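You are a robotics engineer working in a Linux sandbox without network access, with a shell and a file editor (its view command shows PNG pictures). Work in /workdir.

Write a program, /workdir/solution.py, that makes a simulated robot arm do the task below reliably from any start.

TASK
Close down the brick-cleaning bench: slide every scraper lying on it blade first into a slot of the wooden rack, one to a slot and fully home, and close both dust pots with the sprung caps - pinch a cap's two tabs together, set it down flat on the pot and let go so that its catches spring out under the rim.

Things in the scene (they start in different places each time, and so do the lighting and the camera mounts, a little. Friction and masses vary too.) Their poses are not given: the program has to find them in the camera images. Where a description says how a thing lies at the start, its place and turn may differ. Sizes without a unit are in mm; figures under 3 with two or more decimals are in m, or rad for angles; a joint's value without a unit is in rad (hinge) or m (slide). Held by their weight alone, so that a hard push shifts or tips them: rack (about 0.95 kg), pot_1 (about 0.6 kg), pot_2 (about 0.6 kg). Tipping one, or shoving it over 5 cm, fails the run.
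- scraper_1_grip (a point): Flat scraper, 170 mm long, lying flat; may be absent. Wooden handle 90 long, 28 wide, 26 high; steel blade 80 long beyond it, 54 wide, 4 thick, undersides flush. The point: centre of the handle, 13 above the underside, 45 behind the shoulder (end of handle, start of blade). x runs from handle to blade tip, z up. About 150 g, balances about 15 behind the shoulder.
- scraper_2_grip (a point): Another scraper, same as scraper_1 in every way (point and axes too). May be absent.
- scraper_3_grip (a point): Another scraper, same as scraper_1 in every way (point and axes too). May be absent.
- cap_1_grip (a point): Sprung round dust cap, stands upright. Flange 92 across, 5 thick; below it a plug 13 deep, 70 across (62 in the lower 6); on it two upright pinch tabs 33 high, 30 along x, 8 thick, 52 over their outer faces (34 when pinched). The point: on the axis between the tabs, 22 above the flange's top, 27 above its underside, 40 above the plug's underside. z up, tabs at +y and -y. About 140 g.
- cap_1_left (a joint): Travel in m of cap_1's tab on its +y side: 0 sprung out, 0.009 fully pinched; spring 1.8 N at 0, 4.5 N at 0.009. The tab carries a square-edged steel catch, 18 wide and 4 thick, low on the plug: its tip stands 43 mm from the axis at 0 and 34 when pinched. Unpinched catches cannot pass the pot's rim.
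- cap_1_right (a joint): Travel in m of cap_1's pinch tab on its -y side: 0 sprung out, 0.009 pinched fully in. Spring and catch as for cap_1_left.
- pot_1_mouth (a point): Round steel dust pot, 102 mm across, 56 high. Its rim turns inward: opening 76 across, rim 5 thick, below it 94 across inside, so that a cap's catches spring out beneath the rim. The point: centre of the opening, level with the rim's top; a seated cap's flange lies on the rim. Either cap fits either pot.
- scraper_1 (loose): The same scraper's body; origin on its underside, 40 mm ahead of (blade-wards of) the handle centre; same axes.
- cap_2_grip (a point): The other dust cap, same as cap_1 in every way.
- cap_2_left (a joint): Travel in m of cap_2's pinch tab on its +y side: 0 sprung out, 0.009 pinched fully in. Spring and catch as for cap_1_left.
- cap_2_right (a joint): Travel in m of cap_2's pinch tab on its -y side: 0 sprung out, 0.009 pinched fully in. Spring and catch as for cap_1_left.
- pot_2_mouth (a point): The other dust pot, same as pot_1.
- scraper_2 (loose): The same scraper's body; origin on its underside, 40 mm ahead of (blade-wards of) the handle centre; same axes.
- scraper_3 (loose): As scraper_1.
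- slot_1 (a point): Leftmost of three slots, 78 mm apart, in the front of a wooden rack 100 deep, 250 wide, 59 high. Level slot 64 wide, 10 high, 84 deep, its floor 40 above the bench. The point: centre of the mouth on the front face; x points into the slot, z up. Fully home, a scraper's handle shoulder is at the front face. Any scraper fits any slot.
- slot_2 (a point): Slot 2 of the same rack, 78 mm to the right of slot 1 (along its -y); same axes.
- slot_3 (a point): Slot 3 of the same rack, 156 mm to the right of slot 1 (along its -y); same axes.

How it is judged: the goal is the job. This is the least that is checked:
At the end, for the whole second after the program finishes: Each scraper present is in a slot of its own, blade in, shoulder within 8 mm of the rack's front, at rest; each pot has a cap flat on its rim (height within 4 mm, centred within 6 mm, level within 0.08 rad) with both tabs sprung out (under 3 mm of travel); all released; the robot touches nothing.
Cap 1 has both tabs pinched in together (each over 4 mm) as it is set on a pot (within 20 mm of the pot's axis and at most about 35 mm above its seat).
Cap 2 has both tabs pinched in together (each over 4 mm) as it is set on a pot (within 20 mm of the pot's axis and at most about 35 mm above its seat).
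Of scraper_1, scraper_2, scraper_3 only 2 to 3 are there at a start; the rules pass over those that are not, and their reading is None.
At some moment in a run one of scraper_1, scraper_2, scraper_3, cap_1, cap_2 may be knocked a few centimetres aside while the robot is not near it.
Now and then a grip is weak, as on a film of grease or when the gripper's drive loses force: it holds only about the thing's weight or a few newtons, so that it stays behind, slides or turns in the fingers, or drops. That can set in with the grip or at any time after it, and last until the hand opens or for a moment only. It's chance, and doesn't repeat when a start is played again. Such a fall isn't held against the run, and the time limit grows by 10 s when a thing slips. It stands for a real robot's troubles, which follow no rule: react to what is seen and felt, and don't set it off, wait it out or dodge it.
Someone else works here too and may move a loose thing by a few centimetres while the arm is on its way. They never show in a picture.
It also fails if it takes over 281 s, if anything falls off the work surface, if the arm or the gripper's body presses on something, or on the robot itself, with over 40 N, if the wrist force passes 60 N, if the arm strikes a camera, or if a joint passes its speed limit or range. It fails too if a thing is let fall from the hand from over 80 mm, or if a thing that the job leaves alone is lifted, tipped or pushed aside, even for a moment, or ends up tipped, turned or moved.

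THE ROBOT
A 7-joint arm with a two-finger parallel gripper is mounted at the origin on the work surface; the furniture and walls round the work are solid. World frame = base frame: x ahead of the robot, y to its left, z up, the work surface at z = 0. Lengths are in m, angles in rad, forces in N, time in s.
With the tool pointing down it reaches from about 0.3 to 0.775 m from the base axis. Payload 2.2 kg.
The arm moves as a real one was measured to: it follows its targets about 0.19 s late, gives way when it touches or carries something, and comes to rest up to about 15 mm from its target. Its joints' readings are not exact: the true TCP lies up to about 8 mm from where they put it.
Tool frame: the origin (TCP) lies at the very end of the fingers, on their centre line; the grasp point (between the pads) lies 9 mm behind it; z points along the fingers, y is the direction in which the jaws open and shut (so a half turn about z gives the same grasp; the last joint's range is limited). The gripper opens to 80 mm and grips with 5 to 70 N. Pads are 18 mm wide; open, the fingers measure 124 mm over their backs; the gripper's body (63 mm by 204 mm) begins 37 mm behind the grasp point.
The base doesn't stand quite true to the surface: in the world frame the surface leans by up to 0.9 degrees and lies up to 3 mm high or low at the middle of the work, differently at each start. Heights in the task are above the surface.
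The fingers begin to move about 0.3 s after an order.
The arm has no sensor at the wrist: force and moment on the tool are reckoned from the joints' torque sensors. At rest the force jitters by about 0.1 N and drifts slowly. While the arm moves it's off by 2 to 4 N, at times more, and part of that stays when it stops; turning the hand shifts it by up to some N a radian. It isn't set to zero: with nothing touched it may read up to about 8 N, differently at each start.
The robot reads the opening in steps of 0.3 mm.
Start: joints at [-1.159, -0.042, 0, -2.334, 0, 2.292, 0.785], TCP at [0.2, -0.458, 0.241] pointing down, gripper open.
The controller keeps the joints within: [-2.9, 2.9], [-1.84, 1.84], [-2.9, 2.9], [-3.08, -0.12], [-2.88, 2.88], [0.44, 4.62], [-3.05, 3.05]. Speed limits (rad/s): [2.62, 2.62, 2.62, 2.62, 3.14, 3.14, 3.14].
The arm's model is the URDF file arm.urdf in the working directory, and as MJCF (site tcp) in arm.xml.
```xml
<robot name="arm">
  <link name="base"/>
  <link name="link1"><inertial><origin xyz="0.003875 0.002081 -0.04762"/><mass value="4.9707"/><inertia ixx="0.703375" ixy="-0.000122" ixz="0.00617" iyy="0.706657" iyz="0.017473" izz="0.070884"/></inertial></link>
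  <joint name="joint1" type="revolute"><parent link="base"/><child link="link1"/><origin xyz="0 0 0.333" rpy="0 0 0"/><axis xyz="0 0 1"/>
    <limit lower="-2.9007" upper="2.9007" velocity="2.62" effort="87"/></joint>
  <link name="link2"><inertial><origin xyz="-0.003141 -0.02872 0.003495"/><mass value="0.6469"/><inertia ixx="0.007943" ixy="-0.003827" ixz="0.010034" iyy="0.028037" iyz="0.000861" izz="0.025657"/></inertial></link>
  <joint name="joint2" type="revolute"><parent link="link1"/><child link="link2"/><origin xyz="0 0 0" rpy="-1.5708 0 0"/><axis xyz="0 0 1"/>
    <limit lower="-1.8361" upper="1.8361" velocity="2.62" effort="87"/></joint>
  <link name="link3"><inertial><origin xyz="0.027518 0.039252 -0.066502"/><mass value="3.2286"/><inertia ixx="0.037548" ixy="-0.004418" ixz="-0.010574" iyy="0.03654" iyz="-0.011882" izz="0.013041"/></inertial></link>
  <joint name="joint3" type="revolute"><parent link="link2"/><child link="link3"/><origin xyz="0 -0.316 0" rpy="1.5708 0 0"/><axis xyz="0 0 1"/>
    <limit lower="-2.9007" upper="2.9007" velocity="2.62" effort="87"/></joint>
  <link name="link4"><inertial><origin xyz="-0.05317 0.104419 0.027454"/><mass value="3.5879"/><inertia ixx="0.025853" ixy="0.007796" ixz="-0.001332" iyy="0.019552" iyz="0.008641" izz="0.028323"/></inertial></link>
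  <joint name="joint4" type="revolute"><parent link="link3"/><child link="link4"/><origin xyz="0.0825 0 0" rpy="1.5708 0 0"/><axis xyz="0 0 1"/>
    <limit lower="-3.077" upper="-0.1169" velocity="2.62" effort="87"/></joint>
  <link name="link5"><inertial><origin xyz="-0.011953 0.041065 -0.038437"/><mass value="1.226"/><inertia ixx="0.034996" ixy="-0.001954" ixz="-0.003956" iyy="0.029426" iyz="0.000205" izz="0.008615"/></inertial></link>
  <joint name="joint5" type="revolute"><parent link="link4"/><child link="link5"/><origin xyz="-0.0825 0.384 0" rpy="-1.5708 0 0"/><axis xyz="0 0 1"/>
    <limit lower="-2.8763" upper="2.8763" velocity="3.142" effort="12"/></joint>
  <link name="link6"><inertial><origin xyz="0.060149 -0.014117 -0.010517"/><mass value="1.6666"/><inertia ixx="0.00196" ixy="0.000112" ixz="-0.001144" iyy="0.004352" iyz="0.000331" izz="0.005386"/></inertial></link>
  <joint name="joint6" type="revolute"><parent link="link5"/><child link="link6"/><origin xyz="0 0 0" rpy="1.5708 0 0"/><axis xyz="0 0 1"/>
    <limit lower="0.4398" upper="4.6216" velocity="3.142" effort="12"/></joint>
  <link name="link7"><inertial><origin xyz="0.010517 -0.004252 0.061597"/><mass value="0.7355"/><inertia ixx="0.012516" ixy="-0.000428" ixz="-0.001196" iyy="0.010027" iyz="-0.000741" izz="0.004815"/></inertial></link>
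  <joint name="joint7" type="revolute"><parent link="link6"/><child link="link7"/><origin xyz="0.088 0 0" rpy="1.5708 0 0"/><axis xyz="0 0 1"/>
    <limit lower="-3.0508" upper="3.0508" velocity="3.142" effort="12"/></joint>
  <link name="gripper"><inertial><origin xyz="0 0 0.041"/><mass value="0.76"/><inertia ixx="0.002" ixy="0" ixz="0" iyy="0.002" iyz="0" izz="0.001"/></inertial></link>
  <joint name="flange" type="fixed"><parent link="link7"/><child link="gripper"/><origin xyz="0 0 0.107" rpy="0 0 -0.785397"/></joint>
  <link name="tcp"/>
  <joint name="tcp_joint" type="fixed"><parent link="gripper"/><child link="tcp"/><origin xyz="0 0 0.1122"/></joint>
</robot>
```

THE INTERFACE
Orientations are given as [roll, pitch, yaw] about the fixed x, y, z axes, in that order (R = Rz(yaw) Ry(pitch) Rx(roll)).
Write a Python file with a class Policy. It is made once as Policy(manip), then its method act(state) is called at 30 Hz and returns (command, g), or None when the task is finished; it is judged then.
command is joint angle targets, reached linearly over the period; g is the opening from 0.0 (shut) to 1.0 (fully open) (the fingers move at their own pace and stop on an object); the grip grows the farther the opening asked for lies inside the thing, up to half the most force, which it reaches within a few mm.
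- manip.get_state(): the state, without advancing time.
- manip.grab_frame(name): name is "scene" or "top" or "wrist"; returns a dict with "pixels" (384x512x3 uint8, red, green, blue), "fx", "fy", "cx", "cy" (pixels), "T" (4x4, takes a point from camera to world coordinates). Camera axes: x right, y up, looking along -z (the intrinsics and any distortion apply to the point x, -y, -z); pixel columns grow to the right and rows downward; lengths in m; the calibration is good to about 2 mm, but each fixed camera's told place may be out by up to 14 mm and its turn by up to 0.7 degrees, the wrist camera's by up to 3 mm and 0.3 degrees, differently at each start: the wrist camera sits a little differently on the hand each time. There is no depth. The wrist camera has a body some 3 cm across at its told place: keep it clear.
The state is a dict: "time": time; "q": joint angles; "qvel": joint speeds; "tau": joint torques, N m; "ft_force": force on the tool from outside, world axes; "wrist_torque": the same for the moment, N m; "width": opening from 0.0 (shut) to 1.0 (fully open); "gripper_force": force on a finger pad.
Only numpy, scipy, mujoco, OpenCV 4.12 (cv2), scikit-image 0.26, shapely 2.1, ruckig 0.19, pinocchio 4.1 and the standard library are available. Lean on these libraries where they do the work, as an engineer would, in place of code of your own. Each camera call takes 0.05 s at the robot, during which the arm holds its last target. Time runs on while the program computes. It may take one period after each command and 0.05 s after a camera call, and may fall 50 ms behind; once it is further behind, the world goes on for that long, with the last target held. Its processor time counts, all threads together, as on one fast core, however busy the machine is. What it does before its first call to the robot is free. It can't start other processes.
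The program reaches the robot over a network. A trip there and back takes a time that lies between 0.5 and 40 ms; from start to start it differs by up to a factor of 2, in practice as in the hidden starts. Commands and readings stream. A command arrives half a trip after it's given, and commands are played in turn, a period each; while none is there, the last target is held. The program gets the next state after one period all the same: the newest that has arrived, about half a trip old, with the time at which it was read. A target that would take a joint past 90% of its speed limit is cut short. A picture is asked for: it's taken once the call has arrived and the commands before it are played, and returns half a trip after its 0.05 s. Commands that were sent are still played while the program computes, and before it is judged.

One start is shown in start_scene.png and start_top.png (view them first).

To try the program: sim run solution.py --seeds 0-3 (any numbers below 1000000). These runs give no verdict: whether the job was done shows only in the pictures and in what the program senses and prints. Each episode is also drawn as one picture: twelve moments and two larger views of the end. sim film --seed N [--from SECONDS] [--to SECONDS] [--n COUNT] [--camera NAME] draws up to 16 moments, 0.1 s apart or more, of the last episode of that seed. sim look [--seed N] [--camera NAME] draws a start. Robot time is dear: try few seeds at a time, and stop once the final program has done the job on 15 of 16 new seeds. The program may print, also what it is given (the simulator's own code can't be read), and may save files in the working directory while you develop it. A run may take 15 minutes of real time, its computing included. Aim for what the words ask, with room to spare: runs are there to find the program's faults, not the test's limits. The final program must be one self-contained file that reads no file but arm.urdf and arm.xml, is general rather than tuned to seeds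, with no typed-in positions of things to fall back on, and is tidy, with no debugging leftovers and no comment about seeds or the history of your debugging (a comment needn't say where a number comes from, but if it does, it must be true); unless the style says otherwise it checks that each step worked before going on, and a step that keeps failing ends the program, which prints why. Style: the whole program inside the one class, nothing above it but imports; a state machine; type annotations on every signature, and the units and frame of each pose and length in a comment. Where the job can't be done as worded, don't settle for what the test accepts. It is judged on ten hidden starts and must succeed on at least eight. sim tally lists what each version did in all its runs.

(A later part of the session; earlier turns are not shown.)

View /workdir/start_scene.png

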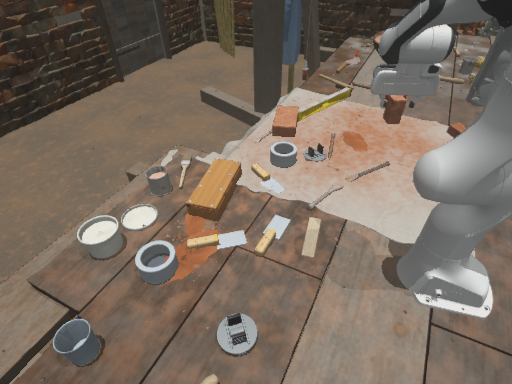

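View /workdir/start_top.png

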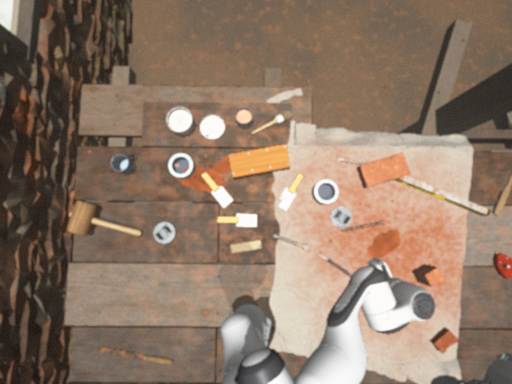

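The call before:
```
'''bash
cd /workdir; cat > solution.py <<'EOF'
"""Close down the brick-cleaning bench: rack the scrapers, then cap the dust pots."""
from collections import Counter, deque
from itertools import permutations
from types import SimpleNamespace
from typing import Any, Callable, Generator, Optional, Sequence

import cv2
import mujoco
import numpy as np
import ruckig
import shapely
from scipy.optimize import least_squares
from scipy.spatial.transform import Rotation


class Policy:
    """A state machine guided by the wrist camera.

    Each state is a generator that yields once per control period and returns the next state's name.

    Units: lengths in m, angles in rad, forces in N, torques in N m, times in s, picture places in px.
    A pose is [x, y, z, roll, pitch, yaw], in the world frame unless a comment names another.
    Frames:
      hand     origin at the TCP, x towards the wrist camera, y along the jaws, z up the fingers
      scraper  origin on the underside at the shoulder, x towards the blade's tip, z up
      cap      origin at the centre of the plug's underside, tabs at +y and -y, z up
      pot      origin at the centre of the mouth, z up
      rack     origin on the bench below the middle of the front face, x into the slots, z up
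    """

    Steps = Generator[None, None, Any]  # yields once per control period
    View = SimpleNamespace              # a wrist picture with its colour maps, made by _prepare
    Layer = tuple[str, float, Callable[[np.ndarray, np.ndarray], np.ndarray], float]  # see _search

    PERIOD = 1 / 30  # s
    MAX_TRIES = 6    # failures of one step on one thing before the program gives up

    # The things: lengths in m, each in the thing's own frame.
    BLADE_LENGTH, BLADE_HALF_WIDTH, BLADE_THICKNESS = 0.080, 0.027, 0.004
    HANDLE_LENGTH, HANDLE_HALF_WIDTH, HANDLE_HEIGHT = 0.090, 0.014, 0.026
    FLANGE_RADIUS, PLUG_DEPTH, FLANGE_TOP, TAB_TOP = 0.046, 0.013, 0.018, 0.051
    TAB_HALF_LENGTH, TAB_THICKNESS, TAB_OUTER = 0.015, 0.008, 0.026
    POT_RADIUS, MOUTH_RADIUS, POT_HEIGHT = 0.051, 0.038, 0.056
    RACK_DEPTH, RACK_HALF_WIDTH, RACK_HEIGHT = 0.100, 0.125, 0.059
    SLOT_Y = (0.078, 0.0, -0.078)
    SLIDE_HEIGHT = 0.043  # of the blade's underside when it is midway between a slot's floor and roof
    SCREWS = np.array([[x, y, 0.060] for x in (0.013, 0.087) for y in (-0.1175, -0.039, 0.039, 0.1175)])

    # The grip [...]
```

            options.append((height + 0.2 * grip, grip, height))
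        return min(options)[1:]

    def _plan_scrapers(self) -> tuple[int, int, bool]:
        """The scraper and slot to do next so that the rest stay graspable, and whether a cap is in the way."""
        free = [slot for slot in range(len(self.SLOT_Y)) if slot not in self.filled]
        lanes = {slot: self._footprint(self._in_slot(slot, 0.0, 0.0), -0.19, -0.005, 0.04) for slot in free}
        by_cap = {slot: any(lanes[slot].distance(shapely.Point(cap[:2])) < 0.025 for cap in self.caps)
                  for slot in free}
        by_pot = {slot: any(lanes[slot].distance(shapely.Point(pot[:2])) < self.POT_RADIUS for pot in self.pots)
                  for slot in free}
        plans = []
        for slots in permutations(free, len(self.scrapers)):
            stages = [self._obstacles(self.filled | set(slots[:n])) for n in range(len(slots))]
            for order in permutations(range(len(self.scrapers))):
                cost = 0.0
                for index, slot, obstacles in zip(order, slots, stages):
                    height = self._best_grip(self.scrapers[index], obstacles)[1]
                    way = np.linalg.norm(self.scrapers[index][:2] - self._in_slot(slot, -0.1, 0.0)[:2])
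                    cost += (height / 0.01) ** 3 + way + 3 * by_cap[slot] + 3 * by_pot[slot]
                plans.append((cost, order[0], slots[0]))
        _, index, slot = min(plans)
        return index, slot, by_cap[slot]

    def _plan_caps(self) -> tuple[int, int]:
        """The cap and pot to do next, paired so that the caps are carried the shortest way."""
        open_pots = [pot for pot in range(len(self.pots)) if pot not in self.closed]
        pairing = min(permutations(open_pots), key=lambda pots: sum(
            np.linalg.norm(cap[:2] - self.pots[pot][:2]) for cap, pot in zip(self.caps, pots)))
        index = min(range(len(self.caps)), key=lambda i: np.linalg.norm(self.caps[i][:2] - self.goal[:2]))
        return index, pairing[index]

    def _clear_height(self, target: np.ndarray) -> float:
        """World z (m) at which a carried thing's underside clears all on the way to hand pose `target`."""
        way = shapely.MultiPoint([self.goal[:2], target[:2]]).convex_hull
        reach = 0.055 if self.kind == "cap" else 0.125
        tops = [top for shape, top in self._obstacles(self.filled) if shape.distance(way) < reach]
        return self._bench_height(target) + max(tops + [self.HANDLE_HEIGHT]) + 0.012

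    def _bench_height(self, pose: np.ndarray) -> float:
        """World z (m) of the bench below `pose`: the plane on which the rack stands."""
        normal = self._matrix(self.rack)[:3, 2]
        return float(self.rack[2] - normal[:2] @ (pose[:2] - self.rack[:2]) / normal[2])

    # ------------------------------------------------------------------ poses

    @staticmethod
    def _matrix(pose: np.ndarray) -> np.ndarray:
        """The 4x4 transform (m) of a pose."""
        matrix = np.eye(4)
        matrix[:3, :3] = Rotation.from_euler("xyz", pose[3:]).as_matrix()
        matrix[:3, 3] = pose[:3]
        return matrix

    @staticmethod
    def _vector(matrix: np.ndarray) -> np.ndarray:
        """The pose of a 4x4 transform (m)."""
        return np.r_[matrix[:3, 3], Rotation.from_matrix(matrix[:3, :3]).as_euler("xyz")]

    @staticmethod
    def _wrap(angle: float) -> float:
        """The same angle (rad) between -pi and pi."""
        return (angle + np.pi) % (2 * np.pi) - np.pi

    @staticmethod
    def _raised(pose: np.ndarray, dz: float) -> np.ndarray:
        """`pose` (world) moved up by `dz` (m)."""
        return pose + [0.0, 0.0, dz, 0.0, 0.0, 0.0]

    def _compose(self, frame: np.ndarray, pose: np.ndarray) -> np.ndarray:
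        """`pose`, given in `frame`, expressed in the frame that `frame` is given in."""
        return self._vector(self._matrix(frame) @ self._matrix(pose))

    def _relative(self, frame: np.ndarray, pose: np.ndarray) -> np.ndarray:
        """`pose` (world) expressed in `frame` (world)."""
        return self._vector(np.linalg.inv(self._matrix(frame)) @ self._matrix(pose))

    def _transform(self, frame: np.ndarray, points: np.ndarray) -> np.ndarray:
        """`points` (n x 3, m), given in `frame`, expressed in the frame that `frame` is given in."""
        matrix = self._matrix(frame)
        return points @ matrix[:3, :3].T + matrix[:3, 3]

    def _over(self, pose: np.ndarray, x: float, height: float) -> np.ndarray:
        """The level pose (world) `height` above the point `x` along the x axis of `pose` (m)."""
        point = self._transform(pose, np.array([x, 0.0, 0.0]))
        return np.r_[point[:2], point[2] + height, 0.0, 0.0, pose[5]]

    def _near(self, a: np.ndarray, b: np.ndarray, distance: float, turn: float) -> bool:
        """Whether two poses (world) agree within `distance` (m) and `turn` (rad of yaw)."""
        return bool(np.linalg.norm(a[:3] - b[:3]) < distance and abs(self._wrap(a[5] - b[5])) < turn)

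    def _yaw_within_reach(self, pose: np.ndarray, margin: float = 0.0) -> float:
        """The hand yaw (rad, world) nearest to that of `pose` that leaves joint 7 `margin` inside its limit."""
        middle = np.arctan2(pose[1], pose[0]) + np.pi / 4
        limit = self.WRIST_LIMIT - margin
        return float(middle + np.clip(self._wrap(pose[5] - middle), -limit, limit))

    # ------------------------------------------------------------------ arm

    def _kinematics(self, q: np.ndarray) -> tuple[np.ndarray, np.ndarray]:
        """The hand's transform (4x4, m, world) and Jacobian (6x7, world) at joint angles `q` (rad)."""
        self.data.qpos[:] = q
        mujoco.mj_kinematics(self.model, self.data)
        mujoco.mj_comPos(self.model, self.data)
        site = self.data.site("tcp")
        matrix, jacobian = np.eye(4), np.zeros((6, 7))
        matrix[:3, :3] = site.xmat.reshape(3, 3) * [1.0, -1.0, -1.0]
        matrix[:3, 3] = site.xpos
        mujoco.mj_jacSite(self.model, self.data, jacobian[:3], jacobian[3:], site.id)
        return matrix, jacobian

    def _hand(self) -> np.ndarray:
        """The hand's pose (world) by the joint readings, its yaw on the same turn as the goal's."""
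        pose = self._vector(self._kinematics(self.sensed["q"])[0])
        pose[5] = self.goal[5] + self._wrap(pose[5] - self.goal[5])
        return pose

    def _aim(self, pose: np.ndarray) -> None:
        """Make hand pose `pose` (world) this period's reference; joint 3 stays still."""
        target, q, free = self._matrix(pose), self.plan[-1].copy(), [0, 1, 3, 4, 5, 6]
        for _ in range(4):
            matrix, jacobian = self._kinematics(q)
            turn = Rotation.from_matrix(target[:3, :3] @ matrix[:3, :3].T).as_rotvec()
            error, part = np.r_[target[:3, 3] - matrix[:3, 3], turn], jacobian[:, free]
            q[free] += np.linalg.solve(part.T @ part + 1e-4 * np.eye(6), part.T @ error)
            q = np.clip(q, self.JOINT_LOW, self.JOINT_HIGH)
        self.plan[-1], self.goal = q, pose.copy()

    def _servo(self) -> np.ndarray:
        """Joint targets (rad) that make the soft, sticky arm follow the reference closely."""
        tolerance = 0.001  # rad
        reference = self.plan[-1]
        velocity = (reference - self.plan[-2]) / self.PERIOD
        error = self.plan[0] - self.sensed["q"]
        jacobian = self._kinematics(reference)[1]
        stiffness = np.diag(self.JOINT_STIFFNESS) + jacobian.T * self.TOOL_STIFFNESS @ jacobian
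        damping = np.diag(self.JOINT_DAMPING) + jacobian.T * self.TOOL_DAMPING @ jacobian
        calm = 1 / (1 + (np.abs(velocity).max() / 0.25) ** 2)  # feedback fades out in fast moves
        stuck = np.abs(self.sensed["qvel"]) < 0.004
        unstick = self.JOINT_FRICTION * np.clip(error / tolerance, -1, 1) * stuck
        self.trim += calm * self.PERIOD * (3 * stiffness @ np.clip(error, -0.01, 0.01) + unstick)
        self.trim = np.clip(self.trim, -7 * self.JOINT_FRICTION, 7 * self.JOINT_FRICTION)
        friction = 0.8 * self.JOINT_FRICTION * np.clip((velocity / 3 + error) / tolerance, -1, 1)
        lead = np.linalg.solve(stiffness, damping @ velocity + friction + self.trim)
        return np.clip(reference + 0.5 * calm * error + lead, self.JOINT_LOW, self.JOINT_HIGH)

    def _line(self, target: np.ndarray, speed: float) -> list[np.ndarray]:
        """Hand poses (world), one a period, along a straight line to `target` at up to `speed` (m/s)."""
        start, end = self.goal, np.r_[target[:5], self._yaw_within_reach(target)]
        length = max(np.linalg.norm(end[:3] - start[:3]), np.abs(end[3:] - start[3:]).max() * speed / 1.2, 1e-5)
        limits, profile = ruckig.InputParameter(1), ruckig.Trajectory(1)
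        limits.target_position, limits.max_velocity = [length], [speed]
        limits.max_acceleration, limits.max_jerk = [min(3 * speed, 0.7)], [min(12 * speed, 2.5)]
        ruckig.Ruckig(1).calculate(limits, profile)
        times = np.arange(1, np.ceil(profile.duration / self.PERIOD) + 1) * self.PERIOD
        return [start + (end - start) * profile.at_time(min(t, profile.duration))[0][0] / length for t in times]

    def _move(self, target: np.ndarray, speed: float = 0.25) -> Steps:
        """Move the hand straight to `target` (pose, world) at up to `speed` (m/s)."""
        for pose in self._line(target, speed):
            self._aim(pose)
            yield

    def _rise(self, z: float) -> Steps:
        """Move the TCP straight up to world `z` (m) unless it is higher already."""
        if self.goal[2] < z - 0.001:
            yield from self._move(self._raised(self.goal, z - self.goal[2]))

    def _travel(self, target: np.ndarray) -> Steps:
        """Bring the empty hand to `target` (pose, world), over the top of everything if the way is long."""
        if not self._near(target, self.goal, 0.085, 0.3):
            yield from self._rise(0.13)
            if target[2] < 0.12:
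                yield from self._move(self._raised(target, 0.13 - target[2]), speed=0.35)
        yield from self._move(target, speed=0.35)

    def _feel(self, target: np.ndarray, speed: float, force: float) -> Steps:
        """Move to `target` (pose, world) at `speed` (m/s); stop and return True on meeting `force` (N)."""
        yield from self._settle(0.0015)
        direction = target[:3] - self.goal[:3]
        direction /= np.linalg.norm(direction)
        path, at_start = self._line(target, speed), self.forces[-1]
        for pose in path + path[-1:] * 8:
            # The reading drifts as the joints move, so it is compared with its own recent past.
            recent = np.median(list(self.forces)[:8], axis=0)
            if ((recent - self.forces[-1]) @ direction > force
                    or np.linalg.norm(self.forces[-1] - at_start) > force + 8.0):
                self._aim(np.r_[self._hand()[:3], self.goal[3:]])
                self.plan.extend([self.plan[-1]] * self.plan.maxlen)
                yield
                return True
            self._aim(pose)
            yield
        return False

    def _wait(self, duration: float) -> Steps:
        """Hold still for `duration` (s)."""
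        for _ in range(round(duration / self.PERIOD)):
            yield

    def _settle(self, tolerance: float = 0.0006) -> Steps:
        """Wait, for 1.5 s at most, until the TCP rests within `tolerance` (m) of the goal."""
        for _ in range(45):
            error = self._hand() - self.goal
            if (np.abs(error[:3]).max() < tolerance and np.abs(error[3:]).max() < 7 * tolerance
                    and np.abs(self.sensed["qvel"]).max() < 0.015):
                return
            yield

    def _look(self) -> Steps:
        """Come to rest and return a wrist view."""
        yield from self._wait(0.15)
        yield from self._settle(0.004)
        view = self._prepare(self.manip.grab_frame("wrist"), self._width())
        yield
        return view

    # ------------------------------------------------------------------ pictures

    def _prepare(self, frame: dict, width: float) -> View:
        """Colour maps (0 to 1) of a wrist frame, with the gripper at opening `width` (m) masked out."""
        def ramp(values: np.ndarray, low: float, high: float) -> np.ndarray:
            return np.clip((values - low) / (high - low), 0.0, 1.0)

        rgb = cv2.GaussianBlur(frame["pixels"].astype(np.float32) / 255, (0, 0), 0.6)
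        hue, saturation, value = cv2.split(cv2.cvtColor(rgb, cv2.COLOR_RGB2HSV))
        warmth = (rgb[..., 0] - rgb[..., 2]) / (rgb.sum(axis=2) + 0.06)
        view = SimpleNamespace(
            rgb=rgb, camera=np.array(frame["T"]), hand=self._vector(frame["T"] @ np.linalg.inv(self.mount)),
            focal=np.array([frame["fx"], frame["fy"]]), centre=np.array([frame["cx"], frame["cy"]]),
            clear=np.ones(value.shape, np.float32), saturation=saturation,
            maps={"steel": ramp(warmth, 0.022, 0.004), "light": value, "dark": ramp(value, 0.24, 0.12),
                  "yellow": ramp(hue - 10 * value, 25, 31) * (hue < 75) * ramp(saturation, 0.12, 0.2)})
        boxes = [((-0.012, 0.012), (side * width / 2, side * (width / 2 + 0.013)), (0.0, 0.02)) for side in (-1, 1)]
        boxes += [((-0.012, 0.012), (side * width / 2, side * (width / 2 + 0.028)), (0.02, 0.046)) for side in (-1, 1)]
        boxes += [((0.0, 0.022), (-self.BODY_HALF_Y, self.BODY_HALF_Y), (self.BODY_HEIGHT, 0.05))]
        for box in boxes:  # m, hand frame
            self._hide(view, self._transform(view.hand, np.stack(np.meshgrid(*box), -1).reshape(-1, 3)), 10)
        return view

    @staticmethod
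    def _project(view: View, points: np.ndarray) -> np.ndarray:
        """Pixel columns and rows of `points` (n x 3, m, world)."""
        local = (points - view.camera[:3, 3]) @ view.camera[:3, :3]
        return view.centre + view.focal * local[:, :2] * [1.0, -1.0] / np.maximum(-local[:, 2:], 0.005)

    @staticmethod
    def _sample(image: np.ndarray, pixels: np.ndarray) -> np.ndarray:
        """`image` at `pixels` (rows x columns x 2), zero outside the picture."""
        return cv2.remap(image, pixels.astype(np.float32), None, cv2.INTER_LINEAR)

    def _hide(self, view: View, points: np.ndarray, margin: int) -> None:
        """Mark the hull of `points` (n x 3, m, world), grown by `margin` (px), as hidden in `view`."""
        hull = cv2.convexHull(self._project(view, points).round().astype(np.int32))
        cv2.fillConvexPoly(view.clear, hull, 0.0)
        cv2.polylines(view.clear, [hull], True, 0.0, 2 * margin)

    def _best_view(self, views: Sequence[View], pose: np.ndarray) -> View:
        """The view that shows the most of the surroundings of `pose` (world), and that most squarely."""
        around = pose[:3] + np.mgrid[-0.08:0.08:9j, -0.08:0.08:9j, 0:0:1j].reshape(3, -1).T
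        return max(views, key=lambda view: self._sample(view.clear, self._project(view, around)[None]).mean()
                   - 0.3 * np.linalg.norm(view.camera[:2, 3] - pose[:2]))

    def _search(self, views: Sequence[View], layers: Sequence[Layer], yaws: Sequence[float],
                area: tuple[np.ndarray, np.ndarray], size: float, count: int) -> list[tuple[float, np.ndarray]]:
        """Find a pattern by correlation in plan view: the `count` best (score, [x, y, yaw]), m, world.

        A layer is (colour map, world z, mask over the thing's own x and y, weight of the map's mean under
        that mask). `area` is the centre and half size searched (m, world xy), `size` the pattern's radius (m).
        """
        centre, half = area
        radius, cells = int(size / self.CELL), (half / self.CELL).astype(int)
        x, y = np.meshgrid(*(centre[i] + self.CELL * np.arange(-cells[i] - radius, cells[i] + radius + 1)
                             for i in (0, 1)), indexing="ij")
        plans = {}
        for name, z in {layer[:2] for layer in layers}:
            points = np.c_[x.ravel(), y.ravel(), np.full(x.size, z)]
            total, seen = np.zeros((2, *x.shape), np.float32)
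            for view in views:
                pixels = self._project(view, points).reshape(*x.shape, 2)
                total += self._sample(view.maps[name] * view.clear, pixels)
                seen += self._sample(view.clear, pixels)
            plans[name, z] = total / np.maximum(seen, 1.0)
        dx, dy = self.CELL * np.mgrid[-radius:radius + 1, -radius:radius + 1]
        scores = np.zeros((len(yaws), *(2 * cells + 1)), np.float32)
        for score, yaw in zip(scores, yaws):
            u, v = dx * np.cos(yaw) + dy * np.sin(yaw), dy * np.cos(yaw) - dx * np.sin(yaw)
            for key, plan in plans.items():
                masks = [(layer[2](u, v), layer[3]) for layer in layers if layer[:2] == key]
                kernel = sum(mask * weight / mask.sum() for mask, weight in masks)
                score += cv2.matchTemplate(plan, kernel.astype(np.float32), cv2.TM_CCORR)
        best, turn, found = scores.max(axis=0), scores.argmax(axis=0), []
        for _ in range(count):
            i, j = np.unravel_index(best.argmax(), best.shape)
            found.append((float(best[i, j]), np.array([x[i + radius, 0], y[0, j + radius], yaws[turn[i, j]]])))
            cv2.circle(best, (int(j), int(i)), int(0.035 / self.CELL), -9.0, -1)
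        return found

    # ------------------------------------------------------------------ outline fitting

    def _build_outlines(self) -> None:
        """Outlines as rows of [x, y, normal x, normal y, bottom z, top z, edge radius, colour], m, own frame."""
        self.colours = ("steel", "yellow", "light")

        def side(a: tuple[float, float], b: tuple[float, float], top: float, radius: float, colour: str) -> np.ndarray:
            length = np.linalg.norm(np.subtract(b, a))
            points = np.linspace(a, b, int(length / 0.002) + 2)[1:-1]
            rest = [(b[1] - a[1]) / length, (a[0] - b[0]) / length, 0.0, top, radius, self.colours.index(colour)]
            return np.c_[points, np.tile(rest, (len(points), 1))]

        def circle(radius: float, outward: int, bottom: float, top: float, colour: str) -> np.ndarray:
            angles = np.linspace(0, 2 * np.pi, 90, endpoint=False)
            radial = np.c_[np.cos(angles), np.sin(angles)]
            rest = [bottom, top, 0.0, self.colours.index(colour)]
            return np.c_[radius * radial, outward * radial, np.tile(rest, (len(angles), 1))]

        tip, b, tail, h = self.BLADE_LENGTH, self.BLADE_HALF_WIDTH, -self.HANDLE_LENGTH, self.HANDLE_HALF_WIDTH
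        corners = [(0.0, -0.018), (0.0, -b), (tip, -b), (tip, b), (0.0, b), (0.0, 0.018)]
        self.blade_outline = np.vstack([side(start, end, self.BLADE_THICKNESS, 0.0, "steel")
                                        for start, end in zip(corners, corners[1:])])
        sides = [((-0.014, h), (tail + 0.005, h)), ((tail, 0.011), (tail, -0.011)), ((tail + 0.005, -h), (-0.014, -h))]
        self.handle_outline = np.vstack([side(start, end, self.HANDLE_HEIGHT, 0.005, "yellow") for start, end in sides])
        self.scraper_outline = np.vstack([self.blade_outline, self.handle_outline])
        self.flange_outline = circle(self.FLANGE_RADIUS, 1, self.PLUG_DEPTH, self.FLANGE_TOP, "steel")
        self.mouth_outline = circle(self.MOUTH_RADIUS, -1, 0.0, 0.0, "light")
        self.pot_outline = np.vstack([circle(self.POT_RADIUS, 1, 0.0, 0.0, "steel"), self.mouth_outline])

    def _silhouette(self, view: View, outline: np.ndarray, pose: np.ndarray) -> tuple[np.ndarray, np.ndarray]:
        """Points (m) and outward directions, in the thing's frame, of `outline` as `view` sees it at `pose`."""
        eye = (np.linalg.inv(self._matrix(pose)) @ view.camera)[:3, 3]
        flat, (bottom, top, radius) = outline[:, 2:4], outline[:, 4:7].T
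        facing = ((eye[:2] - outline[:, :2]) * flat).sum(axis=1) > 0
        axis = np.c_[outline[:, :2] - flat * radius[:, None], np.where(facing, bottom + radius, top - radius)]
        outward = np.cross(np.c_[-flat[:, 1], flat[:, 0], np.zeros(len(flat))], eye - axis)
        outward /= np.linalg.norm(outward, axis=1, keepdims=True)
        return axis + outward * radius[:, None], outward

    def _edges(self, view: View, outline: np.ndarray, pose: np.ndarray, reach: float) -> SimpleNamespace:
        """Look up to `reach` (m) to either side of `outline` at `pose` (world) for its edge in the picture."""
        points, outward = self._silhouette(view, outline, pose)
        pixels = self._project(view, self._transform(pose, points))
        along = np.c_[-outline[:, 3], outline[:, 2], np.zeros(len(outline))]
        tangent = self._project(view, self._transform(pose, points + 1e-4 * along)) - pixels
        normal = tangent[:, ::-1] * [-1.0, 1.0] / np.linalg.norm(tangent, axis=1, keepdims=True)
        scale = ((self._project(view, self._transform(pose, points + 1e-4 * outward)) - pixels)
                 * normal).sum(axis=1) / 1e-4  # px/m
        half = int(2 * max(reach * np.median(scale), 2.0))
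        steps = 0.5 * np.arange(-half - 5, half + 6)  # px
        lines = pixels[:, None] + steps[:, None] * normal[:, None]
        rgb = self._sample(view.rgb, lines)
        contrast = np.linalg.norm(rgb[:, 2:] - rgb[:, :-2], axis=2)[:, 4:-4]
        colour = np.stack([self._sample(view.maps[name], lines) for name in self.colours])
        colour = colour[outline[:, 7].astype(int), np.arange(len(outline))]
        drop = np.clip(colour[:, :-10] - colour[:, 10:], 0.0, 1.0)
        offsets = steps[5:-5]
        strength = np.sqrt(contrast) * (0.25 + drop) * (1 - 0.4 * (offsets / offsets[-1]) ** 2)
        strength[:, 1:-1] *= contrast[:, 1:-1] >= np.maximum(contrast[:, :-2], contrast[:, 2:])
        peak = strength[:, 1:-1].argmax(axis=1) + 1
        weights = contrast ** 2 * (np.abs(offsets - offsets[peak, None]) <= 1.0)
        shift = (weights * offsets).sum(axis=1) / (weights.sum(axis=1) + 1e-9)
        visible = self._sample(view.clear, lines[:, half:half + 11]).min(axis=1) > 0.99
        return SimpleNamespace(points=points, normal=normal, pixels=pixels + shift[:, None] * normal, shift=shift,
                               scale=scale, visible=visible,
                               found=visible & (strength[np.arange(len(peak)), peak] > 0.06))

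    def _support(self, view: View, outline: np.ndarray, pose: np.ndarray) -> float:
        """The share of the visible part of `outline` at `pose` (world) that has an edge in the picture."""
        edges = self._edges(view, outline, pose, 0.003)
        on_edge = edges.found & (np.abs(edges.shift) < np.maximum(1.0, 0.0008 * edges.scale))
        return float(on_edge.sum() / max(edges.visible.sum(), 0.25 * len(outline)))

    def _fit(self, view: View, outline: np.ndarray, guess: np.ndarray, spread: Sequence[float],
             reach: float) -> np.ndarray:
        """The pose (world) at which `outline` matches the picture, within about `reach` (m) of `guess`.

        `spread` is how far the guess may be out along and about each of its own axes (m, rad).
        """
        step = np.zeros(6)  # in units of `spread`
        for distance in (reach, reach / 2, 0.003, 0.002):
            edges = self._edges(view, outline, self._compose(guess, step * spread), distance)
            points, pixels, normal = (part[edges.found] for part in (edges.points, edges.pixels, edges.normal))
            noise = max(0.5, 0.2 * distance * np.median(edges.scale))  # px

            def residuals(trial: np.ndarray) -> np.ndarray:
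                seen = self._project(view, self._transform(guess, self._transform(trial * spread, points)))
                miss = ((seen - pixels) * normal).sum(axis=1) / noise
                return np.r_[np.sign(miss) * np.sqrt(np.log1p(miss ** 2)), trial]

            step = least_squares(residuals, step, method="lm", ftol=1e-4, max_nfev=80).x
        return self._compose(guess, step * spread)

    # ------------------------------------------------------------------ finding the things

    def _read_bench(self, views: Sequence[View]) -> str:
        """Find the rack, pots, caps and scrapers in the survey's views; say what is amiss, if anything."""
        rack = self._find_rack(views)
        if rack is None:
            return "the rack was not found"
        self.rack = rack
        for slot in range(len(self.SLOT_Y)):
            racked = self._locate_racked(self._best_view(views, self._in_slot(slot, -0.04, 0.0)), slot)
            if racked is None:
                self.filled.discard(slot)
            else:
                self.filled.add(slot)
                self._erase(views, racked, self.handle_outline)
        self._find_pots(views)
        if len(self.pots) < 2:
            return "a pot was not found"
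        self._find_caps(views)
        if len(self.caps) + len(self.closed) < 2:
            return "a cap was not found"
        self._find_scrapers(views)
        self.scraper_count = max(getattr(self, "scraper_count", 2), len(self.scrapers) + len(self.filled))
        if len(self.scrapers) + len(self.filled) < self.scraper_count:
            return "a scraper was not found"
        return ""

    def _erase(self, views: Sequence[View], pose: np.ndarray, outline: np.ndarray) -> None:
        """Take a thing found at `pose` (world) out of the colour maps, so that it is not found again."""
        points = self._transform(pose, np.vstack([outline[:, [0, 1, 4]], outline[:, [0, 1, 5]]]))
        for view in views:
            hull = cv2.convexHull(self._project(view, points).round().astype(np.int32))
            for name in ("steel", "yellow"):
                cv2.fillConvexPoly(view.maps[name], hull, 0.0)

    def _screw_heads(self, view: View) -> np.ndarray:
        """Centres (px) of the small, round, pale spots on strongly coloured ground."""
        diameter = 0.007 * view.focal[0] / (view.camera[2, 3] - self.RACK_HEIGHT)  # px
        pale = ((view.saturation < 0.35) | (view.clear < 1)).astype(np.uint8)
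        _, _, stats, centres = cv2.connectedComponentsWithStats(pale)
        sides, area = stats[:, 2:4], stats[:, 4]
        inside = (stats[:, :2] > 0).all(axis=1) & (stats[:, :2] + sides < pale.shape[::-1]).all(axis=1)
        keep = (inside & (sides.min(axis=1) > 0.45 * diameter) & (sides.max(axis=1) < 1.6 * diameter)
                & (area > 0.55 * sides.prod(axis=1)))
        angles = np.linspace(0, 2 * np.pi, 12, endpoint=False)
        ring = centres[:, None] + 0.85 * diameter * np.c_[np.cos(angles), np.sin(angles)]
        return centres[keep & (np.median(self._sample(view.saturation, ring), axis=1) > 0.5)]

    def _find_rack(self, views: Sequence[View]) -> Optional[np.ndarray]:
        """The rack's pose (world), from the pattern of screw heads on its top; its front faces the robot."""
        for view in views:
            view.maps["screw"] = np.zeros_like(view.clear)
            for centre in self._screw_heads(view):
                cv2.circle(view.maps["screw"], centre.round().astype(int).tolist(), 5, 1.0, -1)

        def screws(u: np.ndarray, v: np.ndarray) -> np.ndarray:
            return np.any([np.hypot(u - x, v - y) < 0.005 for x, y, _ in self.SCREWS], axis=0)

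        layers = [("screw", self.RACK_HEIGHT, screws, 1.0)]
        _, (x, y, yaw) = self._search(views, layers, np.arange(-1.0, 1.0, 0.04), self.SURVEY_AREA, 0.155, 1)[0]
        guess = np.array([x, y, 0.0, 0.0, 0.0, yaw])
        return self._fit_rack(self._best_view(views, self._over(guess, 0.05, 0.06)), guess, tilt=0.01, needed=5)

    def _fit_rack(self, view: View, guess: np.ndarray, tilt: float, needed: int = 2) -> Optional[np.ndarray]:
        """The rack's pose (world) near `guess` from at least `needed` screw heads; `tilt` (rad) is its play."""
        heads = self._screw_heads(view)
        distance = view.camera[2, 3] - self.RACK_HEIGHT  # m
        gaps = np.linalg.norm(self._project(view, self._transform(guess, self.SCREWS))[:, None] - heads, axis=2)
        matched = gaps.min(axis=1, initial=np.inf) < 0.015 * view.focal[0] / distance
        if matched.sum() < needed:
            return None
        screws, heads = self.SCREWS[matched], heads[gaps[matched].argmin(axis=1)]
        spread = np.array([0.005, 0.005, 0.0015 if len(screws) < 4 else 0.005, tilt, tilt, 0.02])  # m, rad

        def residuals(step: np.ndarray) -> np.ndarray:
            seen = self._project(view, self._transform(self._compose(guess, step * spread), screws))
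            return np.r_[(seen - heads).ravel() / 0.4, step]

        fit = least_squares(residuals, np.zeros(6), loss="soft_l1")
        return self._compose(guess, fit.x * spread) if np.median(np.abs(fit.fun[:-6])) < 3 else None

    def _pot_layers(self, z: float) -> list[Layer]:
        """The pattern of an open pot whose mouth is at world `z` (m): a bright steel ring."""
        def rim(u: np.ndarray, v: np.ndarray) -> np.ndarray:
            return np.abs(np.hypot(u, v) - 0.0445) < 0.0055

        return [("steel", z, rim, 0.5), ("light", z, rim, 1.0),
                ("light", z, lambda u, v: np.abs(np.hypot(u, v) - 0.032) < 0.004, -1.0)]

    def _find_pots(self, views: Sequence[View]) -> None:
        """Find the open pots; one that is not seen open, as a cap lies on it, keeps its last known pose."""
        found = []
        layers = self._pot_layers(self.rack[2] + self.POT_HEIGHT)
        for _, (x, y, _) in self._search(views, layers, [0.0], self.SURVEY_AREA, 0.055, 6):
            guess = np.array([x, y, self._bench_height(np.array([x, y])) + self.POT_HEIGHT, 0.0, 0.0, 0.0])
            view = self._best_view(views, guess)
            pose = self._fit(view, self.pot_outline, guess, (0.01, 0.01, 0.003, 1e-4, 1e-4, 1e-4), 0.008)
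            if min(self._support(view, self.mouth_outline, pose), self._support(view, self.pot_outline, pose)) > 0.65:
                found.append(pose)
                self._erase(views, pose, self.pot_outline - [0, 0, 0, 0, self.POT_HEIGHT, 0, 0, 0])
        if len(self.pots) < 2:
            self.pots = found[:2]
            return
        for pose in found[:2]:
            index = int(np.argmin([np.linalg.norm(pot[:2] - pose[:2]) for pot in self.pots]))
            self.pots[index] = pose
            self.closed.discard(index)

    def _locate_pot(self, view: View, guess: np.ndarray, spread: float) -> Optional[np.ndarray]:
        """The pose (world) of the pot within about `spread` (m) of `guess`."""
        play = (0.002, 0.002, 0.0002, 1e-4, 1e-4, 1e-4)  # m, rad
        if spread > 0.005:
            _, (x, y, _) = self._search([view], self._pot_layers(guess[2]), [0.0],
                                        (guess[:2], np.full(2, spread)), 0.055, 1)[0]
            guess, play = np.r_[x, y, guess[2:]], (0.005, 0.005, 0.005, 1e-4, 1e-4, 1e-4)
        pose = self._fit(view, self.pot_outline, guess, play, 0.005)
        return pose if self._support(view, self.pot_outline, pose) > 0.4 else None

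    def _cap_candidates(self, views: Sequence[View], z: float, area: tuple[np.ndarray, np.ndarray],
                        count: int) -> list[tuple[float, np.ndarray]]:
        """(Quality, pose in world) of the caps in `area` (see _search) that stand near world `z` (m)."""
        layers = [("steel", z + self.FLANGE_TOP, lambda u, v: np.hypot(u, v) < 0.044, 1.0),
                  ("steel", z + self.FLANGE_TOP, lambda u, v: np.abs(np.hypot(u, v) - 0.055) < 0.006, -0.5),
                  ("dark", z + 0.035, lambda u, v: np.hypot(u, v) < 0.028, 0.5)]
        found = []
        for _, (x, y, _) in self._search(views, layers, [0.0], area, 0.063, count):
            guess = np.array([x, y, z, 0.0, 0.0, 0.0])
            view = self._best_view(views, guess)
            pose = self._fit(view, self.flange_outline, guess, (0.01, 0.01, 0.006, 0.005, 0.005, 1e-4), 0.008)
            outward = np.arctan2(y, x)
            yaws = outward + np.arange(-1.3, -1.3 + np.pi, 0.035)
            matches = np.array([self._tab_match(view, np.r_[pose[:5], yaw], (0.0, 0.0)) for yaw in yaws])
            pose[5] = yaws[matches.argmax()]
            support = self._support(view, self.flange_outline, pose)
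            if support > 0.55 and matches.max() > 0.2:
                found.append((support + matches.max(), pose))
        return sorted(found, key=lambda item: -item[0])

    def _tab_match(self, view: View, cap: np.ndarray, travel: tuple[float, float]) -> float:
        """Overlap (0 to 1) of what is dark at `cap` (pose, world) with its tabs, pinched by `travel` (m)."""
        around = np.stack(np.meshgrid((-0.032, 0.032), (-0.032, 0.032), (self.FLANGE_TOP, self.TAB_TOP)), -1)
        around = self._project(view, cap[:3] + around.reshape(-1, 3))
        low = np.clip(around.min(axis=0), 0, np.array(view.clear.shape[::-1]) - 1).astype(int)
        high = np.maximum(around.max(axis=0).astype(int), low + 1)
        window = np.s_[low[1]:high[1], low[0]:high[0]]
        dark, clear = view.maps["dark"][window], view.clear[window]
        tabs = np.zeros(dark.shape, np.uint8)
        for side, pinch in zip((1, -1), travel):
            outer = self.TAB_OUTER - pinch
            box = np.meshgrid((-self.TAB_HALF_LENGTH, self.TAB_HALF_LENGTH),
                              (side * outer, side * (outer - self.TAB_THICKNESS)), (self.FLANGE_TOP, self.TAB_TOP))
            pixels = self._project(view, self._transform(cap, np.stack(box, -1).reshape(-1, 3))) - low
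            cv2.fillConvexPoly(tabs, cv2.convexHull((16 * pixels).astype(np.int32)), 1, shift=4)
        return float(2 * (tabs * dark * clear).sum() / (((tabs + dark) * clear).sum() + 1e-9))

    def _tab_travel(self, view: View, cap: np.ndarray) -> float:
        """How far (m) the more pinched of the tabs of `cap` (pose, world) stands in."""
        travels = np.arange(-0.002, 0.0095, 0.001)
        left = max(travels, key=lambda travel: self._tab_match(view, cap, (travel, 0.0)))
        right = max(travels, key=lambda travel: self._tab_match(view, cap, (0.0, travel)))
        return float(max(left, right))

    def _locate_cap(self, views: Sequence[View], guess: np.ndarray) -> Optional[np.ndarray]:
        """The pose (world) of the cap that stands within a few cm of `guess`, turned as nearly like it as can be."""
        found = self._cap_candidates(views, guess[2], (guess[:2], np.full(2, 0.06)), 2)
        if not found:
            return None
        pose = found[0][1]
        if abs(self._wrap(pose[5] + np.pi - guess[5])) < 0.5:
            pose[5] = self._wrap(pose[5] + np.pi)
        return pose

    def _find_caps(self, views: Sequence[View]) -> None:
        """Find the caps that still need a pot, whether they stand on the bench or lie loose on a rim."""
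        self.caps = []
        for index, pot in enumerate(self.pots):
            found = self._cap_candidates(views, pot[2] - 0.008, (pot[:2], np.full(2, 0.03)), 1)
            for _, pose in found:
                self._erase(views, pose, self.flange_outline)
                if not (index in self.closed and self._seated(pose, index, 0.012, 0.012)):
                    self.closed.discard(index)
                    self.caps.append(pose)
        for _, pose in self._cap_candidates(views, self.rack[2], self.SURVEY_AREA, 6):
            if (len(self.caps) + len(self.closed) < 2
                    and all(np.linalg.norm(pose[:2] - other[:2]) > 0.07 for other in self.pots + self.caps)):
                self.caps.append(pose)
                self._erase(views, pose, self.flange_outline)

    def _scraper_candidates(self, views: Sequence[View], z: float, area: tuple[np.ndarray, np.ndarray],
                            count: int) -> list[np.ndarray]:
        """Poses (world), best first, of the scrapers with their shoulders in `area` (see _search) near `z` (m)."""
        layers = [("yellow", z + 0.016, lambda u, v: (np.abs(u + 0.045) < 0.043) & (np.abs(v) < 0.012), 1.0),
                  ("yellow", z + 0.016, lambda u, v: (np.abs(u + 0.045) < 0.05) & (np.abs(np.abs(v) - 0.026) < 0.005), -0.7),
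                  ("yellow", z + 0.016, lambda u, v: (np.abs(u - 0.025) < 0.018) & (np.abs(v) < 0.012), -0.4),
                  ("steel", z + 0.004, lambda u, v: (np.abs(u - 0.042) < 0.038) & (np.abs(v) < 0.026), 0.8),
                  ("steel", z + 0.004, lambda u, v: (np.abs(u - 0.04) < 0.04) & (np.abs(np.abs(v) - 0.035) < 0.005), -0.4)]
        found = []
        for score, (x, y, yaw) in self._search(views, layers, np.linspace(-np.pi, np.pi, 73)[1:], area, 0.102, count):
            guess = np.array([x, y, z, 0.0, 0.0, yaw])
            view = self._best_view(views, guess)
            pose = self._fit(view, self.scraper_outline, guess, (0.01, 0.01, 0.003, 0.003, 0.005, 0.1), 0.008)
            if score > 0.9 and self._support(view, self.handle_outline, pose) > 0.45:
                found.append(pose)
        return found

    def _locate_scraper(self, view: View, guess: np.ndarray) -> Optional[np.ndarray]:
        """The pose (world) of the scraper that lies within a few cm of `guess`."""
        found = self._scraper_candidates([view], guess[2], (guess[:2], np.full(2, 0.06)), 2)
        found = [pose for pose in found if self._near(pose, guess, 0.08, 1.2)]
        return found[0] if found else None

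    def _find_scrapers(self, views: Sequence[View]) -> None:
        """Find the scrapers on the bench, the clearest first, so that none lends its blade to another."""
        self.scrapers = []
        for _ in range(len(self.SLOT_Y) - len(self.filled)):
            found = self._scraper_candidates(views, self.rack[2], self.SURVEY_AREA, 3)
            if not found:
                break
            self.scrapers.append(found[0])
            self._erase(views, found[0], self.blade_outline)
            self._erase(views, found[0], self.handle_outline)

    def _locate_racked(self, view: View, slot: int) -> Optional[np.ndarray]:
        """The pose (world) of the scraper whose handle stands out of a slot, if there is one."""
        inner = np.mgrid[-0.085:-0.005:17j, -0.008:0.008:3j, 0.024:0.024:1j].reshape(3, -1).T  # m, scraper frame
        best, best_score = None, 0.55
        for x in np.arange(0.0, -0.065, -0.008):  # m, rack frame
            guess = self._compose(self._in_slot(slot, x, -0.003), np.array([0, 0, 0, 0, -0.07, 0]))
            yellow = self._sample(view.maps["yellow"], self._project(view, self._transform(guess, inner))[None]).mean()
            if yellow > best_score:
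                best, best_score = guess, yellow + 0.01
        if best is None:
            return None
        pose = self._fit(view, self.handle_outline, best, (0.01, 0.004, 0.0005, 0.002, 0.003, 0.05), 0.008)
        return pose if self._support(view, self.handle_outline, pose) > 0.5 else None

    def _locate_held(self, view: View) -> Optional[np.ndarray]:
        """The pose (hand frame) of the held thing, near where it was last."""
        scraper = self.kind == "scraper"
        outline = self.blade_outline if scraper else self.flange_outline
        spread = (0.005, 0.005, 0.005, 0.001, 0.05, 0.1) if scraper else (0.005, 0.005, 0.005, 0.001, 0.004, 1e-4)
        pose = self._fit(view, outline, self._compose(view.hand, self.held), spread, 0.006)
        return self._relative(view.hand, pose) if self._support(view, outline, pose) > 0.55 else None
EOF
cat > dev/off.py <<'EOF'
import pickle,glob,cv2,numpy as np,sys,time
sys.path[:0]=['dev','.']; from v import mont; from solution import Policy
np.set_printoptions(precision=4,suppress=True,linewidth=200)
def mk(f):
    P=Policy(None); P.mount=np.linalg.inv(P._kinematics(f['st']['q'])[0])@f['T']; return P
def draw(P,v,items,k=1):
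    im=cv2.resize((v.rgb[...,::-1]*255*(.6+.4*v.clear[...,None])).astype(np.uint8),None,fx=k,fy=k,interpolation=cv2.INTER_CUBIC)
    for o,p in items:
        if p is None: continue
        if isinstance(o,str) and o=='rack': pts=P.SCREWS
        elif isinstance(o,str): pts=np.array([[x,y,.051] for x in np.linspace(-.015,.015,8) for y in(-.026,-.018,.018,.026)])
        else: pts=P._silhouette(v,o,p)[0]
        for u in (P._project(v,P._transform(p,pts))+.5)*k-.5: cv2.circle(im,np.clip(u*16,-1e5,1e5).astype(int).tolist(),12,(0,255,0),-1,cv2.LINE_AA,4)
    return im
def allitems(P): return [('rack',P.rack)]+[(P.pot_outline,p) for p in P.pots]+[(P.flange_outline,p) for p in P.caps]+[('tab',p) for p in P.caps]+[(P.scraper_outline,p) for p in P.scrapers]
if __name__=='__main__':
  ims=[]
  for fn in sorted(glob.glob('data/survey_*')+glob.glob('data/close_*')):
    fr=pickle.load(open(fn,'rb'))[1]; P=mk(fr[2]); vs=[P._prepare(f,.08) for f in fr[3:6]]
    t=time.time(); print(fn,P._read_bench(vs),round(time.time()-t,2),P.rack,len(P.pots),len(P.caps),len(P.scrapers),P.filled, [round((p[2]-P._bench_height(p))*1e3,1) for p in P.pots+P.caps+P.scrapers])
    ims+=[draw(P,v,allitems(P)) for v in vs[::-2]]
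  mont(ims[:12],4,'/tmp/m.png'); mont(ims[12:],4,'/tmp/m2.png')
EOF
python dev/off.py
```

```text
data/close_20898271.pkl a cap was not found 4.86 [ 0.6378  0.0255  0.0006 -0.0065  0.0113  0.1861] 2 1 0 set() [np.float64(60.5), np.float64(49.5), np.float64(-3.2)]
data/survey_20956723.pkl  5.9 [ 0.6271 -0.0026  0.0023  0.0009  0.0007 -0.1614] 2 2 3 set() [np.float64(49.3), np.float64(61.6), np.float64(-6.0), np.float64(-2.7), np.float64(2.0), np.float64(0.7), np.float64(-15.4)]
data/survey_20957344.pkl a pot was not found 1.21 [ 0.6182  0.1196  0.004   0.0025 -0.     -0.106 ] 1 0 0 set() [np.float64(50.9)]
data/survey_20958561.pkl  7.24 [ 0.6183  0.0688  0.0036  0.0035 -0.0013  0.0401] 2 2 3 set() [np.float64(53.0), np.float64(62.7), np.float64(-11.1), np.float64(-9.3), np.float64(-0.3), np.float64(-8.6), np.float64(-5.0)]
data/survey_20958608.pkl a pot was not found 3.35 [ 0.627   0.0369  0.0017 -0.0057  0.0086  0.1624] 1 0 0 set() [np.float64(52.1)]
data/survey_20982177.pkl a pot was not found 2.18 [ 0.667  -0.0241  0.0059 -0.0022  0.0054 -0.0452] 1 0 0 set() [np.float64(52.9)]
data/survey_20988569.pkl  5.01 [ 0.6207 -0.0118  0.006   0.0022  0.0007 -0.1026] 2 2 2 set() [np.float64(63.6), np.float64(50.6), np.float64(-9.3), np.float64(-3.0), np.float64(5.4), np.float64(1.1)]
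data/survey_21001278.pkl a pot was not found 3.69 [ 0.6521 -0.0473  0.0026 -0.0064  0.0038  0.1181] 1 0 0 set() [np.float64(55.1)]
data/survey_21001420.pkl a pot was not found 1.38 [ 0.651   0.043   0.0011 -0.0077  0.0052  0.1184] 1 0 0 set() [np.float64(54.9)]
data/survey_21005034.pkl  10.0 [ 0.5686  0.0244  0.0015  0.0025  0.004  -0.1332] 2 2 3 set() [np.float64(51.0), np.float64(59.9), np.float64(-3.4), np.float64(-10.9), np.float64(0.9), np.float64(-13.9), np.float64(0.4)]
data/survey_21015642.pkl  4.69 [ 0.652  -0.07    0.0016 -0.0126 -0.0002 -0.1851] 2 2 2 set() [np.float64(51.8), np.float64(60.5), np.float64(-7.1), np.float64(-9.4), np.float64(-0.8), np.float64(0.1)]
```

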